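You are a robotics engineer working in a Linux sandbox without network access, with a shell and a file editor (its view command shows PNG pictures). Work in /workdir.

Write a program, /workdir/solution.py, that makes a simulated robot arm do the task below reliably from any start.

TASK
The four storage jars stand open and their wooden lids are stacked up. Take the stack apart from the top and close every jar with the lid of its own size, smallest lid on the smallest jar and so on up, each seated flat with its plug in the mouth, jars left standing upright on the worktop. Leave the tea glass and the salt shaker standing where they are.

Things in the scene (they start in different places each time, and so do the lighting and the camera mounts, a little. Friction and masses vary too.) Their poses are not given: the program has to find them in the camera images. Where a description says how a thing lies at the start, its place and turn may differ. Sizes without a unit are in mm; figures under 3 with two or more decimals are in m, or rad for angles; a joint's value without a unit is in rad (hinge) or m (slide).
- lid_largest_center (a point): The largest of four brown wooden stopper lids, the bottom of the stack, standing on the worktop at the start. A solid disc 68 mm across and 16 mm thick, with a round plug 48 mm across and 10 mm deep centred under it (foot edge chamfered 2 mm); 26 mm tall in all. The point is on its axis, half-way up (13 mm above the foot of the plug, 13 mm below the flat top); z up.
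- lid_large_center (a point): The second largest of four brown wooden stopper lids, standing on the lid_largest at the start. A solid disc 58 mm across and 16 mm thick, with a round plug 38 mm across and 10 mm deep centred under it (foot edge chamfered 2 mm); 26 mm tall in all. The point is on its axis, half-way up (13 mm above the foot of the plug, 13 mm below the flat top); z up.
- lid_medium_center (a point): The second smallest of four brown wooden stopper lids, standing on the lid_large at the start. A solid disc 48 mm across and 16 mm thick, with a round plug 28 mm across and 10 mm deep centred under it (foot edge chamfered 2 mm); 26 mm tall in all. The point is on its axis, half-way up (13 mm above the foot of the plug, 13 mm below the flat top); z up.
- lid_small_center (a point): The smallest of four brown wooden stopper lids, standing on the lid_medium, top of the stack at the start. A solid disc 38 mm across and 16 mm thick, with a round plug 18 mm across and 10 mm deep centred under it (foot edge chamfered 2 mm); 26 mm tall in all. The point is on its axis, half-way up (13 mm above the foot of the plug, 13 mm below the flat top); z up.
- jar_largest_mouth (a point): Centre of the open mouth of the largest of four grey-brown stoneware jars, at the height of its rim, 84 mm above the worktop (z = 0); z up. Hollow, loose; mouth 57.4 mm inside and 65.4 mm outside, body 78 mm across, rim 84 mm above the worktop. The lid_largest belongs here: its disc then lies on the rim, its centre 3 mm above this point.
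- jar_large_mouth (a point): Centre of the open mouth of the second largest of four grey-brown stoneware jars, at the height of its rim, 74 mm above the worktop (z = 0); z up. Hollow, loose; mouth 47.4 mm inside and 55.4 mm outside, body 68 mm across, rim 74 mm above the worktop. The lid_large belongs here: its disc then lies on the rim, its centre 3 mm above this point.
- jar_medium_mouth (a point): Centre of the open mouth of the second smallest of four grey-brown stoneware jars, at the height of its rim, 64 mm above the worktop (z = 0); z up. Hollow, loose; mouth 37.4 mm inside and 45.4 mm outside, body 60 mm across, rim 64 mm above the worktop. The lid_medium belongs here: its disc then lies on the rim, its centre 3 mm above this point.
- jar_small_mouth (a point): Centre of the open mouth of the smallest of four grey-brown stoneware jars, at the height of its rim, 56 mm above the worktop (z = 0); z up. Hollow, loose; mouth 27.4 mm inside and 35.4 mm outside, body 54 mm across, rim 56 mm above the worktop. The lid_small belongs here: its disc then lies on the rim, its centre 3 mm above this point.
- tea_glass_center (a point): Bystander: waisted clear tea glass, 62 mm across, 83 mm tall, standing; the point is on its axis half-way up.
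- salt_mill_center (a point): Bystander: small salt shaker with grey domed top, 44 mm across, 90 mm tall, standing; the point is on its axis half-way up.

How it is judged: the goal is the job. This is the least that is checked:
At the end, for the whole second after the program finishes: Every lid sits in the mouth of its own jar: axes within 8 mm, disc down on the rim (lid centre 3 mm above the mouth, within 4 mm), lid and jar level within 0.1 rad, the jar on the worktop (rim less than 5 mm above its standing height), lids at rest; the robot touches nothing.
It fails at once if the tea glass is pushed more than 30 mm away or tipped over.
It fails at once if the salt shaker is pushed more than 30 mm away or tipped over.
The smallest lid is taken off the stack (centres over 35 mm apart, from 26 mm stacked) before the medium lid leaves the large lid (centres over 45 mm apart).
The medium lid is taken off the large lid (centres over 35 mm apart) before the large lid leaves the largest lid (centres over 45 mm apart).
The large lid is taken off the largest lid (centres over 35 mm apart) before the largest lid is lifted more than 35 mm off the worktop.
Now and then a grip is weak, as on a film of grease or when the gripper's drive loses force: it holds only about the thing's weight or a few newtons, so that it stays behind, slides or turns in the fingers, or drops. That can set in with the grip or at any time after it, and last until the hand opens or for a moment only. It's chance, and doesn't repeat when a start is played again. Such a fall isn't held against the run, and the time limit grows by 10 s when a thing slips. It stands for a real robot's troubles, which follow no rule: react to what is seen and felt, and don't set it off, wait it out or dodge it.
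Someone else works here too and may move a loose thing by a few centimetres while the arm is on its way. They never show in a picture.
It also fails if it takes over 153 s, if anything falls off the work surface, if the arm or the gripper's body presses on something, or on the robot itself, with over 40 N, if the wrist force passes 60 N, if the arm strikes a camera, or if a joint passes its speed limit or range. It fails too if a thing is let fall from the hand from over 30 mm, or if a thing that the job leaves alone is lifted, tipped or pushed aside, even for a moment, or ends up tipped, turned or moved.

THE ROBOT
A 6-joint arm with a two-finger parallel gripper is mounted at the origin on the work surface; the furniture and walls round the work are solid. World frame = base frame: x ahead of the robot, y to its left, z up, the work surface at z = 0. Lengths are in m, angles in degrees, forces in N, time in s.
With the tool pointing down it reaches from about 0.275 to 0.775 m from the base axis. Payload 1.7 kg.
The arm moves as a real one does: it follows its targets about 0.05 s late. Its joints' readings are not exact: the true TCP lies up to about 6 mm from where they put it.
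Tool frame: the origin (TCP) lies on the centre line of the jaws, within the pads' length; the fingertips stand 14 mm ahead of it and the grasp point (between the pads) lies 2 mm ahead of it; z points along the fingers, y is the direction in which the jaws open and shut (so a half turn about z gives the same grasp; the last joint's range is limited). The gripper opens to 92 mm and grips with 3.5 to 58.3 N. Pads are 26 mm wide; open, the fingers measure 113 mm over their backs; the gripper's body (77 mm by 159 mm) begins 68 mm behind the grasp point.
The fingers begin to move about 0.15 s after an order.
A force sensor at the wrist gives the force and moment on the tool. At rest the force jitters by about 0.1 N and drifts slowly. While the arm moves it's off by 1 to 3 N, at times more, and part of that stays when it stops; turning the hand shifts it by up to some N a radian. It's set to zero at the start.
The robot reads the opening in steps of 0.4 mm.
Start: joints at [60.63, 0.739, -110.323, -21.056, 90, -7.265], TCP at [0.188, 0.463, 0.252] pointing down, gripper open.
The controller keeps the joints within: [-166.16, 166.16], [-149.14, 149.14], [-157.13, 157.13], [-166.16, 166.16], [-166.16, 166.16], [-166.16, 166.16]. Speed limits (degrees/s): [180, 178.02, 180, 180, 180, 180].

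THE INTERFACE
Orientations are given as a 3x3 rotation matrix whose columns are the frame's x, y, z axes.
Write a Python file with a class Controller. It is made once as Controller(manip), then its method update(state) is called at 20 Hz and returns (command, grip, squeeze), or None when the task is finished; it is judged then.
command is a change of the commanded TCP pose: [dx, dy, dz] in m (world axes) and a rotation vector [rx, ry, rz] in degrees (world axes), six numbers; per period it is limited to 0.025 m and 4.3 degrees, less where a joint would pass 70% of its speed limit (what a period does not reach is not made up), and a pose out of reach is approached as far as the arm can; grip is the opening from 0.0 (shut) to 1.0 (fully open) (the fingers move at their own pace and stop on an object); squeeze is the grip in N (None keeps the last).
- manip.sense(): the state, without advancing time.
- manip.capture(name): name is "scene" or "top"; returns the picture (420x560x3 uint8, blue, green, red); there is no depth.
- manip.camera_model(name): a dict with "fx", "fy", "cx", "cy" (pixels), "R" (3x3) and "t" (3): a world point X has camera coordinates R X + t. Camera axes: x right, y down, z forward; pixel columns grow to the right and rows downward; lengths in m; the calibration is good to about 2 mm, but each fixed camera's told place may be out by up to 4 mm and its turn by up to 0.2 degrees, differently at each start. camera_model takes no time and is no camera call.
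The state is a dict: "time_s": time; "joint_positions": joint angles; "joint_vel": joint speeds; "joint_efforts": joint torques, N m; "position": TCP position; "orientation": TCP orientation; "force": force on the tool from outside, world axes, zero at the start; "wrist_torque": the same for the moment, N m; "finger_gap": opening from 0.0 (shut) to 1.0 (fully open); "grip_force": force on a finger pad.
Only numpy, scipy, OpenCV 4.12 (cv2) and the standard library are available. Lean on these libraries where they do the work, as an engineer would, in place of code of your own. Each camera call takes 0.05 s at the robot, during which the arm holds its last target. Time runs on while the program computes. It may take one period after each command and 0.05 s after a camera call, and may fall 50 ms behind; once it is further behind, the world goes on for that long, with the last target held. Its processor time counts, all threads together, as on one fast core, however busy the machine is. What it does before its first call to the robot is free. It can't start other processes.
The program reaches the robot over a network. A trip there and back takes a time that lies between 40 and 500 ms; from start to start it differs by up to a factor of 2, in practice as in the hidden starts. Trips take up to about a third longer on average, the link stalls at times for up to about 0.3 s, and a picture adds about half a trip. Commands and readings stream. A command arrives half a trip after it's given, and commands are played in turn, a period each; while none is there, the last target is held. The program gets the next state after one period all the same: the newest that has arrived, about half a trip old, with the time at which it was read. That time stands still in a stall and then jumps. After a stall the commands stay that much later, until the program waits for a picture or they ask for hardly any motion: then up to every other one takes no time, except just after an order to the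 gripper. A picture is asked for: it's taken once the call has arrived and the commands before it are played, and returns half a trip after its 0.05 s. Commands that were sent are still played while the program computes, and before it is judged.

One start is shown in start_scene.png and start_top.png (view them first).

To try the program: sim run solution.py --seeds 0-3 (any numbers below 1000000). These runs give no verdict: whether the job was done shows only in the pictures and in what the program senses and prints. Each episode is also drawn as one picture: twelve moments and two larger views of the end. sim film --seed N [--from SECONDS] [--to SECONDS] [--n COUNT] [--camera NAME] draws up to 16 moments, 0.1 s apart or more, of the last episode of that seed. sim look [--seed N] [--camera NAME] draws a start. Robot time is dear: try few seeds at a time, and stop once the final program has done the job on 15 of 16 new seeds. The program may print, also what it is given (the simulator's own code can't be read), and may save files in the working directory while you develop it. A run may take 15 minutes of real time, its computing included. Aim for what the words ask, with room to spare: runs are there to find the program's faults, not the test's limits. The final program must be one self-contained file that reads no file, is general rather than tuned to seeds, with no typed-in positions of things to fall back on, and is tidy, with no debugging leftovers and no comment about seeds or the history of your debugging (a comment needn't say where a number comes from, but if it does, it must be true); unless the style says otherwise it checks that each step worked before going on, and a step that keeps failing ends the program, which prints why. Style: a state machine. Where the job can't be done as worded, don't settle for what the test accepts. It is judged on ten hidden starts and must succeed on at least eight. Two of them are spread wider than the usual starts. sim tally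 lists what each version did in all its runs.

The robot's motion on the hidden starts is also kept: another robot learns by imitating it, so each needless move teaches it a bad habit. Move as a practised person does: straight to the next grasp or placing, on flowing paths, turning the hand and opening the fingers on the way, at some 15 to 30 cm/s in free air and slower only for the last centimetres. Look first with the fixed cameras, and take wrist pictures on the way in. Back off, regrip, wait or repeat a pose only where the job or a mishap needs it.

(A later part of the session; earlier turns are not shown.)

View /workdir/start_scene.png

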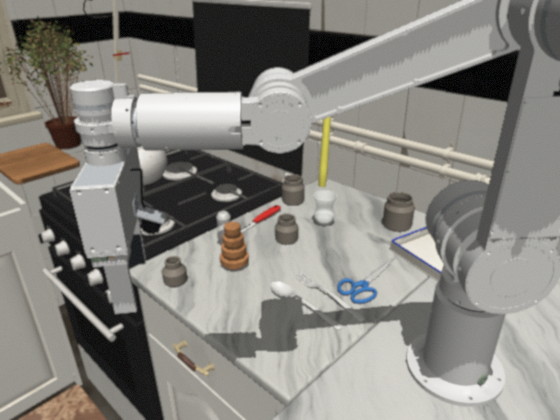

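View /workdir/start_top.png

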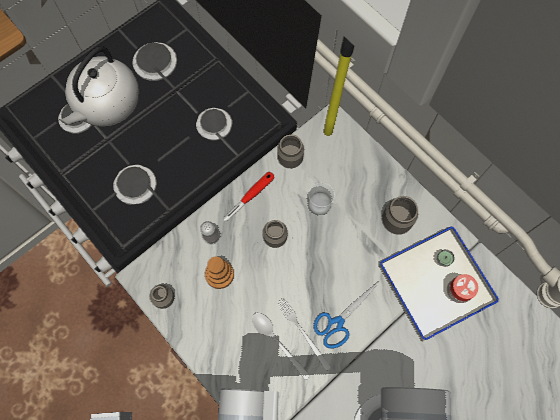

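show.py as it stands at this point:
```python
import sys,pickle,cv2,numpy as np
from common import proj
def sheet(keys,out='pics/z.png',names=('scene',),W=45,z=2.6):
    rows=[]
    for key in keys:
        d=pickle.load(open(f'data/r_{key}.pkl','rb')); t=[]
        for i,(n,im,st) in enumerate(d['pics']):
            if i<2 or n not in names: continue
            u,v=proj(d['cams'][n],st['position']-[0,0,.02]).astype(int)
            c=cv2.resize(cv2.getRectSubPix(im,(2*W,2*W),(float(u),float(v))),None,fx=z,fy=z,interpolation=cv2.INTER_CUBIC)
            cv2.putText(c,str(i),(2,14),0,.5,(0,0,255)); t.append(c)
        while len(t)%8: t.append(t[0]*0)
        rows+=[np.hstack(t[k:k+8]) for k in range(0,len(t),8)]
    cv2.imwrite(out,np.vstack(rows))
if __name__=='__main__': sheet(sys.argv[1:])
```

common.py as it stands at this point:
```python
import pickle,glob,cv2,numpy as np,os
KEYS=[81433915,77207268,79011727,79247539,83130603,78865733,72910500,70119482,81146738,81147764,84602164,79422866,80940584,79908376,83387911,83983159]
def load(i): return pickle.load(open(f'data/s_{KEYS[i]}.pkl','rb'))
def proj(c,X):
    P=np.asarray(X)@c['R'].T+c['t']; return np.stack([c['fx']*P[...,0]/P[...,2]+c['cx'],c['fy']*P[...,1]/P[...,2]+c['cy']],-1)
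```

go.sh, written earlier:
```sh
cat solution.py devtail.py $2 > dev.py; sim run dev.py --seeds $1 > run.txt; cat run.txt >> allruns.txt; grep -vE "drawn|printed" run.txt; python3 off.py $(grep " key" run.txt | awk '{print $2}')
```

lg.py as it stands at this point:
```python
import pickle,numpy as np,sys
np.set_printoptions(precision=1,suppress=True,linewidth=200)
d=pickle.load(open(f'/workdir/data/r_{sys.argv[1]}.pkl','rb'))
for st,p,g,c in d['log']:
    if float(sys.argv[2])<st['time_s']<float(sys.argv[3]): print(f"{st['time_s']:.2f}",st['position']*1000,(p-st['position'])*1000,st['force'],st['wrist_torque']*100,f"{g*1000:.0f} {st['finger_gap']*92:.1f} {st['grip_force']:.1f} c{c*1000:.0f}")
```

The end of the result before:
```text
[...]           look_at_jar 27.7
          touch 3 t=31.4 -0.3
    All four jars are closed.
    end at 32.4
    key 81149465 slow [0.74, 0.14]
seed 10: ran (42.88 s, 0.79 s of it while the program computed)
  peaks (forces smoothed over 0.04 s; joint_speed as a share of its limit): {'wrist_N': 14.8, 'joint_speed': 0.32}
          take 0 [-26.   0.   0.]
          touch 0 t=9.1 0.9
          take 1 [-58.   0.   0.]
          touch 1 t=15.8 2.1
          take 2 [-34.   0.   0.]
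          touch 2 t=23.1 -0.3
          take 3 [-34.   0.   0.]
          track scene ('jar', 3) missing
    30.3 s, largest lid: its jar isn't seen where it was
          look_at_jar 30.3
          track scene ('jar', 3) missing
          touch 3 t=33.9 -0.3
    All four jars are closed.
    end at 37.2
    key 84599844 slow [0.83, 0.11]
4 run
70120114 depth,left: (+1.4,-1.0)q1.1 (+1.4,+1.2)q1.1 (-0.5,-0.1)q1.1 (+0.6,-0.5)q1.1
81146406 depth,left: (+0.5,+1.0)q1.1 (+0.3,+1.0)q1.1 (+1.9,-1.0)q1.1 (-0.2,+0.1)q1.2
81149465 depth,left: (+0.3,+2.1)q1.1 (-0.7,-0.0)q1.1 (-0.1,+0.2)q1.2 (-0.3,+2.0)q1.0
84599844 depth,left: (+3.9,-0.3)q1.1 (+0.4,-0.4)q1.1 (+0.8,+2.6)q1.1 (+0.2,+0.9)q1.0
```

```bash
cd /workdir; python3 show.py 84599844 81149465; bash go.sh 11-22 | grep -v "take . \[.*  0\.   0\.\]"
```

View /workdir/pics/z.png

```text
seed 11: ran (40.6 s, 0.56 s of it while the program computed)
  peaks (forces smoothed over 0.04 s; joint_speed as a share of its limit): {'wrist_N': 18.54, 'joint_speed': 0.29}
          take 0 [-74.  16.  16.]
          touch 0 t=9.7 0.1
          take 1 [-74.  16.  16.]
          touch 1 t=18.2 0.4
          take 2 [-74.  16.  16.]
          touch 2 t=26.6 -0.3
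          take 3 [-74.  16.  16.]
          touch 3 t=34.1 -0.1
    All four jars are closed.
    end at 35.1
    key 79420154 slow [0.89]
seed 12: ran (34.78 s, 0.53 s of it while the program computed)
  peaks (forces smoothed over 0.04 s; joint_speed as a share of its limit): {'wrist_N': 8.37, 'joint_speed': 0.32}
          take 0 [-74.  16.  16.]
          touch 0 t=8.6 -0.1
          touch 1 t=15.5 -0.3
          touch 2 t=21.4 -0.6
          touch 3 t=27.8 -0.2
    All four jars are closed.
    end at 28.9
    key 80941404 slow [0.99]
seed 13: ran (38.74 s, 0.58 s of it while the program computed)
  peaks (forces smoothed over 0.04 s; joint_speed as a share of its limit): {'wrist_N': 13.35, 'joint_speed': 0.31}; upsets: ['jar_largest was moved 32 mm at 2.8 s']
          touch 0 t=10.1 None
          touch 1 t=18.9 0.0
          touch 2 t=26.7 -0.4
          touch 3 t=32.4 -0.3
    All four jars are closed.
    end at 33.4
    key 79908700 slow [0.94]
seed 14: ran (34.52 s, 0.56 s of it while the program computed)
  peaks (forces smoothed over 0.04 s; joint_speed as a share of its limit): {'wrist_N': 9.27, 'joint_speed': 0.38}
          touch 0 t=8.4 0.2
          touch 1 t=14.4 -0.1
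          touch 2 t=20.1 0.2
          look_at_lid 20.5
          take 3 [6. 0. 0.]
          touch 3 t=28.8 -0.5
    All four jars are closed.
    end at 30.1
    key 83389365 slow [1.0]
seed 15: ran (36.77 s, 0.57 s of it while the program computed)
  peaks (forces smoothed over 0.04 s; joint_speed as a share of its limit): {'wrist_N': 10.05, 'joint_speed': 0.31}
          touch 0 t=8.6 0.8
          touch 1 t=16.2 -0.2
          touch 2 t=22.7 0.2
          look_at_lid 23.1
          touch 3 t=29.9 -0.2
    All four jars are closed.
    end at 30.9
    key 83983643 slow [0.97]
seed 16: ran (38.76 s, 0.56 s of it while the program computed)
  peaks (forces smoothed over 0.04 s; joint_speed as a share of its limit): {'wrist_N': 10.64, 'joint_speed': 0.32}; upsets: ['jar_largest was moved 20 mm at 3.4 s']
          touch 0 t=9.9 -0.4
          touch 1 t=18.5 0.0
          touch 2 t=25.8 -0.1
          touch 3 t=31.9 0.0
    All four jars are closed.
    end at 33.0
    key 81084021 slow [0.99]
seed 17: ran (38.32 s, 0.57 s of it while the program computed)
  peaks (forces smoothed over 0.04 s; joint_speed as a share of its limit): {'wrist_N': 10.34, 'joint_speed': 0.38}
          touch 0 t=7.9 -0.4
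          track scene ('jar', 1) missing
    13.8 s, medium lid: its jar isn't seen where it was
          look_at_jar 13.8
          track scene ('jar', 1) missing
          touch 1 t=17.3 -0.1
          touch 2 t=23.8 -0.3
          touch 3 t=31.7 -0.4
    All four jars are closed.
    end at 32.7
    key 71022807 slow [0.95]
seed 18: ran (34.14 s, 0.52 s of it while the program computed)
  peaks (forces smoothed over 0.04 s; joint_speed as a share of its limit): {'wrist_N': 14.12, 'joint_speed': 0.31}; upsets: ['jar_largest was moved 35 mm at 2.2 s']
          touch 0 t=7.8 0.7
          track top ('jar', 2) missing
          touch 1 t=15.6 -0.3
          touch 2 t=22.7 0.1
          take 3 [6. 0. 0.]
          touch 3 t=28.6 0.0
    All four jars are closed.
    end at 29.7
    key 75566024 slow [0.89]
seed 19: ran (38.65 s, 0.47 s of it while the program computed)
  peaks (forces smoothed over 0.04 s; joint_speed as a share of its limit): {'wrist_N': 10.3, 'joint_speed': 0.28}
          track scene ('jar', 0) missing
    7.9 s, small lid: its jar isn't seen where it was
          look_at_jar 7.9
          track scene ('jar', 0) missing
          touch 0 t=11.5 -0.7
          touch 1 t=19.6 -0.2
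          touch 2 t=26.4 -0.3
          touch 3 t=32.8 -0.4
    All four jars are closed.
    end at 33.9
    key 77157233 slow [0.85]
seed 20: ran (36.0 s, 0.53 s of it while the program computed)
  peaks (forces smoothed over 0.04 s; joint_speed as a share of its limit): {'wrist_N': 10.08, 'joint_speed': 0.32}; upsets: ['jar_largest was moved 26 mm at 3.5 s']
          track top ('jar', 3) missing
          touch 0 t=8.3 -0.4
          touch 1 t=14.9 -0.1
          touch 2 t=21.9 -0.3
          touch 3 t=28.9 -0.4
    All four jars are closed.
    end at 30.0
    key 74088557 slow [0.84]
seed 21: ran (34.02 s, 0.53 s of it while the program computed)
  peaks (forces smoothed over 0.04 s; joint_speed as a share of its limit): {'wrist_N': 11.06, 'joint_speed': 0.35}
          touch 0 t=8.4 None
          touch 1 t=15.8 0.1
          touch 2 t=22.2 -0.5
          touch 3 t=28.4 -0.3
    All four jars are closed.
    end at 29.4
    key 79515120 slow [0.74]
seed 22: ran (62.38 s, 4.03 s of it while the program computed)
  peaks (forces smoothed over 0.04 s; joint_speed as a share of its limit): {'wrist_N': 31.79, 'joint_speed': 0.3}
          touch 0 t=9.6 0.3
    14.2 s, medium lid: it slipped from the fingers
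          lies_as_believed 1 False
          lies_as_believed 1 True
          lies_as_believed 2 False
          lies_as_believed 3 False
          find_lid 3 loose [ 0.6206 -0.1484  0.021 ] [ 0.35 -0.24  0.9 ]
          find_lid 2 loose [ 0.6276 -0.152   0.0721] [-0.42 -0.26 -0.87]
          touch 1 t=26.7 14.7
    26.9 s, medium lid: its plug met the rim
          track scene ('jar', 1) missing
          look_at_jar 26.9
          touch 1 t=30.2 6.0
    30.6 s, medium lid: its plug met the rim
          look_at_jar 30.6
    30.9 s, medium lid: it slipped from the fingers
          lies_as_believed 1 True
          track scene ('lid', 3) missing
    33.1 s, medium lid: it isn't seen where it was
          look_at_lid 33.1
          track scene ('lid', 3) missing
    37.1 s, medium lid: it slipped from the fingers
          lies_as_believed 1 False
          lies_as_believed 1 False
          lies_as_believed 2 False
          lies_as_believed 3 True
          find_lid 2 loose [ 0.5172 -0.0021  0.071 ] [-0.1  -0.12 -0.99]
          find_lid 1 loose [ 0.6465 -0.1664  0.0243] [ 0.85 -0.53  0.  ]
          take 1 [-34.   0.  90.]
          track scene ('lid', 1) missing
    47.2 s, medium lid: it isn't seen where it was
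          look_at_lid 47.2
          take 1 [-34.   0.  90.]
          track scene ('lid', 1) missing
    53.2 s, medium lid: the fingers didn't close on it
          lies_as_believed 1 False
          lies_as_believed 2 False
          lies_as_believed 3 False
          find_lid 3 loose [ 0.6391 -0.1523  0.0251] [0.06 0.61 0.79]
          find_lid 2 loose [ 0.5174 -0.0014  0.0724] [-0.19 -0.15 -0.97]
    Stopped: the medium lid is nowhere to be seen within reach.
    end at 58.0
    key 83287777 slow [0.87, 1.23, 0.1, 2.22, 0.1, 0.11, 2.64]
12 run
79420154 depth,left: (-2.5,-0.1)q1.1 (-0.9,+0.1)q1.1 (-0.5,+0.8)q0.9 (-1.3,-0.6)q1.2
80941404 depth,left: (-1.1,-0.3)q1.1 (+0.4,+2.5)q1.1 (-0.3,-0.5)q1.2 (-0.4,-0.9)q1.1
79908700 depth,left: (-0.1,+1.2)q1.1 (-0.4,+1.7)q1.1 (+0.1,-0.6)q1.1 (-0.3,+1.3)q1.1
83389365 depth,left: (+3.3,+1.7)q1.1 (+2.6,-0.4)q1.1 (-0.2,+1.5)q1.2 (-0.2,+1.6)q1.0
83983643 depth,left: (+2.2,+0.7)q1.1 (+0.8,+2.1)q1.0 (+0.4,+0.2)q1.1 (+0.7,+1.4)q1.0
81084021 depth,left: (+0.6,-0.0)q1.1 (-0.2,+1.3)q1.1 (-0.4,+0.5)q1.1 (+0.5,-0.7)q1.1
71022807 depth,left: (+0.3,+0.6)q1.1 (+0.2,-0.0)q0.9 (-0.4,+0.7)q1.1 (-0.9,-0.2)q1.0
75566024 depth,left: (+2.4,+2.4)q1.1 (-2.1,-0.6)q1.2 (+0.4,+0.4)q1.1 (+0.3,-0.5)q1.2
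77157233 depth,left: (+2.5,+2.0)q1.0 (+3.2,+1.4)q1.1 (-0.8,-0.1)q1.1 (-0.7,+0.8)q1.1
74088557 depth,left: (+2.3,-0.3)q1.1 (+0.4,-0.9)q1.0 (-0.4,+1.3)q1.2 (+1.5,-1.1)q1.0
79515120 depth,left: (+0.3,+0.6)q1.1 (-0.4,-0.3)q1.1 (+0.3,+2.5)q1.1 (+0.9,+1.3)q0.9
83287777 depth,left: (+0.7,-0.0)q1.1 (+4.2,+8.6)q1.1 (+9.3,+9.8)q0.0 (+6.3,+11.7)q0.0
```

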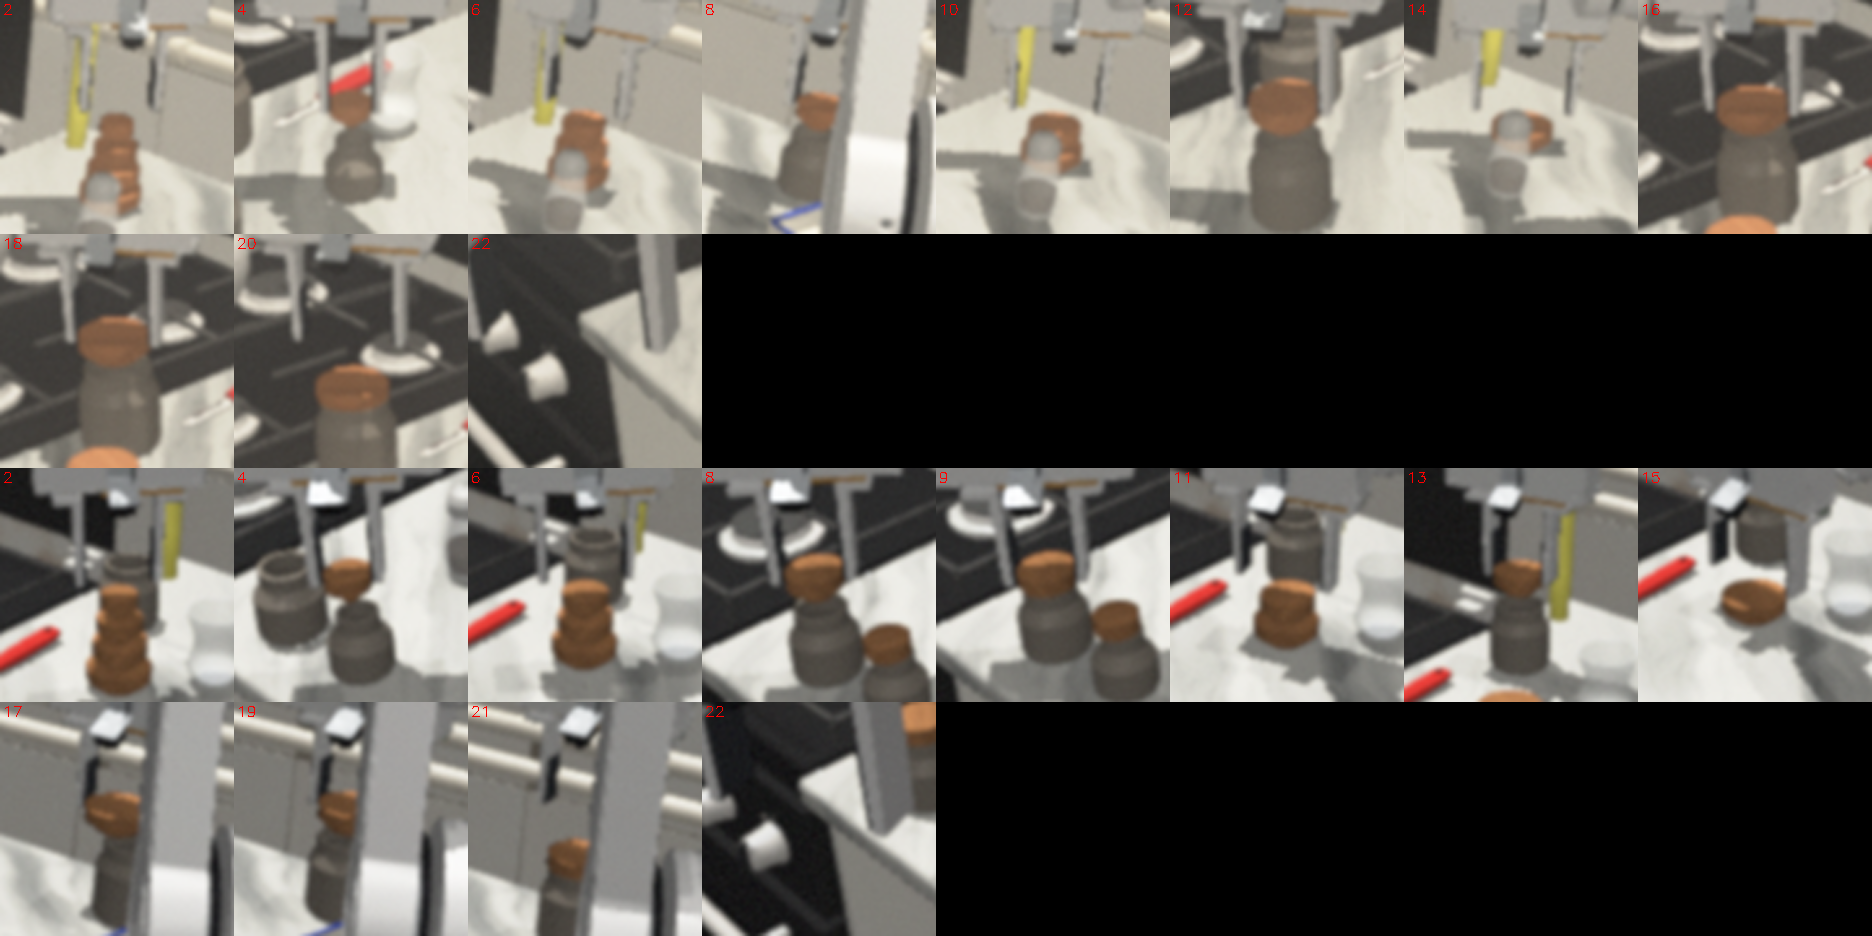

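```bash
cd /workdir; python3 lg.py 83287777 13.2 14.7; cat > crop.py <<'E'
import sys,pickle,cv2,numpy as np
from common import proj
d=pickle.load(open(f'data/r_{sys.argv[1]}.pkl','rb')); p=np.array([float(sys.argv[2]),float(sys.argv[3]),.05]); W=int(sys.argv[4]); t=[]
for i,(n,im,st) in enumerate(d['pics']):
    if len(sys.argv)>5 and not int(sys.argv[5])<=i<=int(sys.argv[6]): continue
    u,v=proj(d['cams'][n],p); c=cv2.resize(cv2.getRectSubPix(im,(2*W,2*W),(float(u),float(v))),(310,310),interpolation=cv2.INTER_CUBIC)
    cv2.putText(c,f"{i} {st['time_s']:.1f}",(2,14),0,.5,(0,0,255)); t.append(c)
while len(t)%6: t.append(t[0]*0)
cv2.imwrite('pics/z.png',np.vstack([np.hstack(t[k:k+6]) for k in range(0,len(t),6)]))
E
python3 crop.py 83287777 0.6 -0.11 55
```

View /workdir/pics/z.png

```text
13.21 [ 627.9 -153.9   79.6] [ 0.6 -0.4  1. ] [ 0.1  0.7 -0.2] [ 0.4 -0.7  2.6] 0 74.0 0.0 c60
13.47 [ 628.1 -153.9   79.7] [ 0.4 -0.4  0.9] [ 0.1  0.8 -0.1] [ 0.7 -0.1  2.8] 0 59.6 0.0 c0
13.51 [ 628.1 -153.9   79.7] [ 0.4 -0.4  1.1] [-0.   0.9  0. ] [ 1.7 -0.8  2.4] 0 49.2 0.0 c12
13.57 [ 628.1 -153.9   79.7] [ 0.4 -0.4  1.8] [0.1 0.9 0.3] [ 1.2 -0.9  3. ] 0 47.2 20.0 c0
13.62 [ 628.1 -153.9   79.7] [ 0.3 -0.4  3.7] [0.  0.9 0.3] [-0.1 -1.1  3.2] 0 47.2 20.0 c0
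13.68 [ 628.1 -153.9   79.7] [ 0.4 -0.4  7.2] [0.1 0.9 0.3] [ 1.  -1.   3.1] 0 47.2 20.0 c0
13.72 [ 628.1 -153.9   79.7] [ 0.3 -0.4 12.8] [-0.   0.9  0.2] [ 1.2 -1.   3.6] 0 47.2 15.0 c0
13.76 [ 628.1 -153.9   79.9] [-0.   0.  20.2] [-0.1  1.5 -0.7] [0.4 0.1 3.2] 0 47.6 3.5 c0
13.82 [ 628.2 -153.9   81.2] [-1.   1.1 27.7] [-0.2  1.6 -0.1] [ 0.8 -1.8  3.7] 0 48.0 1.3 c0
13.87 [ 627.5 -153.7   83.2] [-2.3  3.3 34.5] [ 0.1  2.  -0.8] [ 1.8 -1.   3.6] 0 47.6 1.1 c0
13.93 [ 626.8 -153.4   88.1] [-2.8  4.5 35.3] [ 0.7  1.1 -0.3] [-1.5  0.3  3.3] 0 38.4 0.0 c0
13.97 [ 626.6 -153.4   94. ] [-3.5  5.5 33.1] [ 0.7  0.6 -0.2] [ 0.1 -1.8  3.3] 0 17.6 0.0 c0
14.01 [ 626.3 -153.3  101.5] [-3.8  6.  28. ] [ 1.1  0.9 -0.1] [ 0.8 -2.4  2.3] 0 7.2 0.0 c0
14.07 [ 625.6 -153.   115.6] [-3.4  6.2 15.5] [-0.1  0.1 -0.3] [ 0.1 -0.1  2.5] 0 2.0 0.0 c0
14.12 [ 625.3 -152.8  125.6] [-3.3  6.2  6.5] [0.4 0.9 1.6] [0.2 1.2 2.6] 0 0.8 0.0 c0
14.18 [ 624.9 -152.   132.2] [-3.1  5.7  0.6] [-0.2  0.8  2. ] [-0.1  1.8  2.9] 0 0.4 0.0 c0
14.22 [ 624.3 -151.1  134.7] [-2.5  4.7 -1.9] [-0.6  0.8  1.8] [ 0.2 -0.2  2.1] 74 0.4 0.0 c0
14.28 [ 623.2 -149.7  134.9] [-1.4  3.3 -2.1] [-0.2  0.8  0. ] [1.1 0.8 3. ] 74 0.4 0.0 c0
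14.32 [ 622.3 -148.6  133.9] [-0.5  2.2 -1.1] [ 0.3  1.3 -0.7] [ 0.8 -0.1  2.4] 74 0.4 0.0 c0
14.37 [ 621.8 -147.9  133.2] [ 0.1  1.5 -0.4] [-0.1  0.9 -0.8] [-0.  -0.   2.6] 74 0.4 0.0 c0
14.38 [ 621.7 -147.7  133. ] [ 0.2  1.3 -0.2] [-0.2  0.9 -0.5] [1.3 0.9 2.5] 74 0.4 0.0 c0
14.47 [ 621.7 -147.   132.8] [ 0.2  0.6 -0. ] [0.4 0.7 0. ] [ 0.6 -0.9  2.4] 74 0.4 0.0 c0
14.50 [ 621.7 -146.8  132.8] [0.2 0.5 0.2] [ 0.1  0.9 -0. ] [-0.2 -0.3  2.4] 74 0.8 0.0 c44
```

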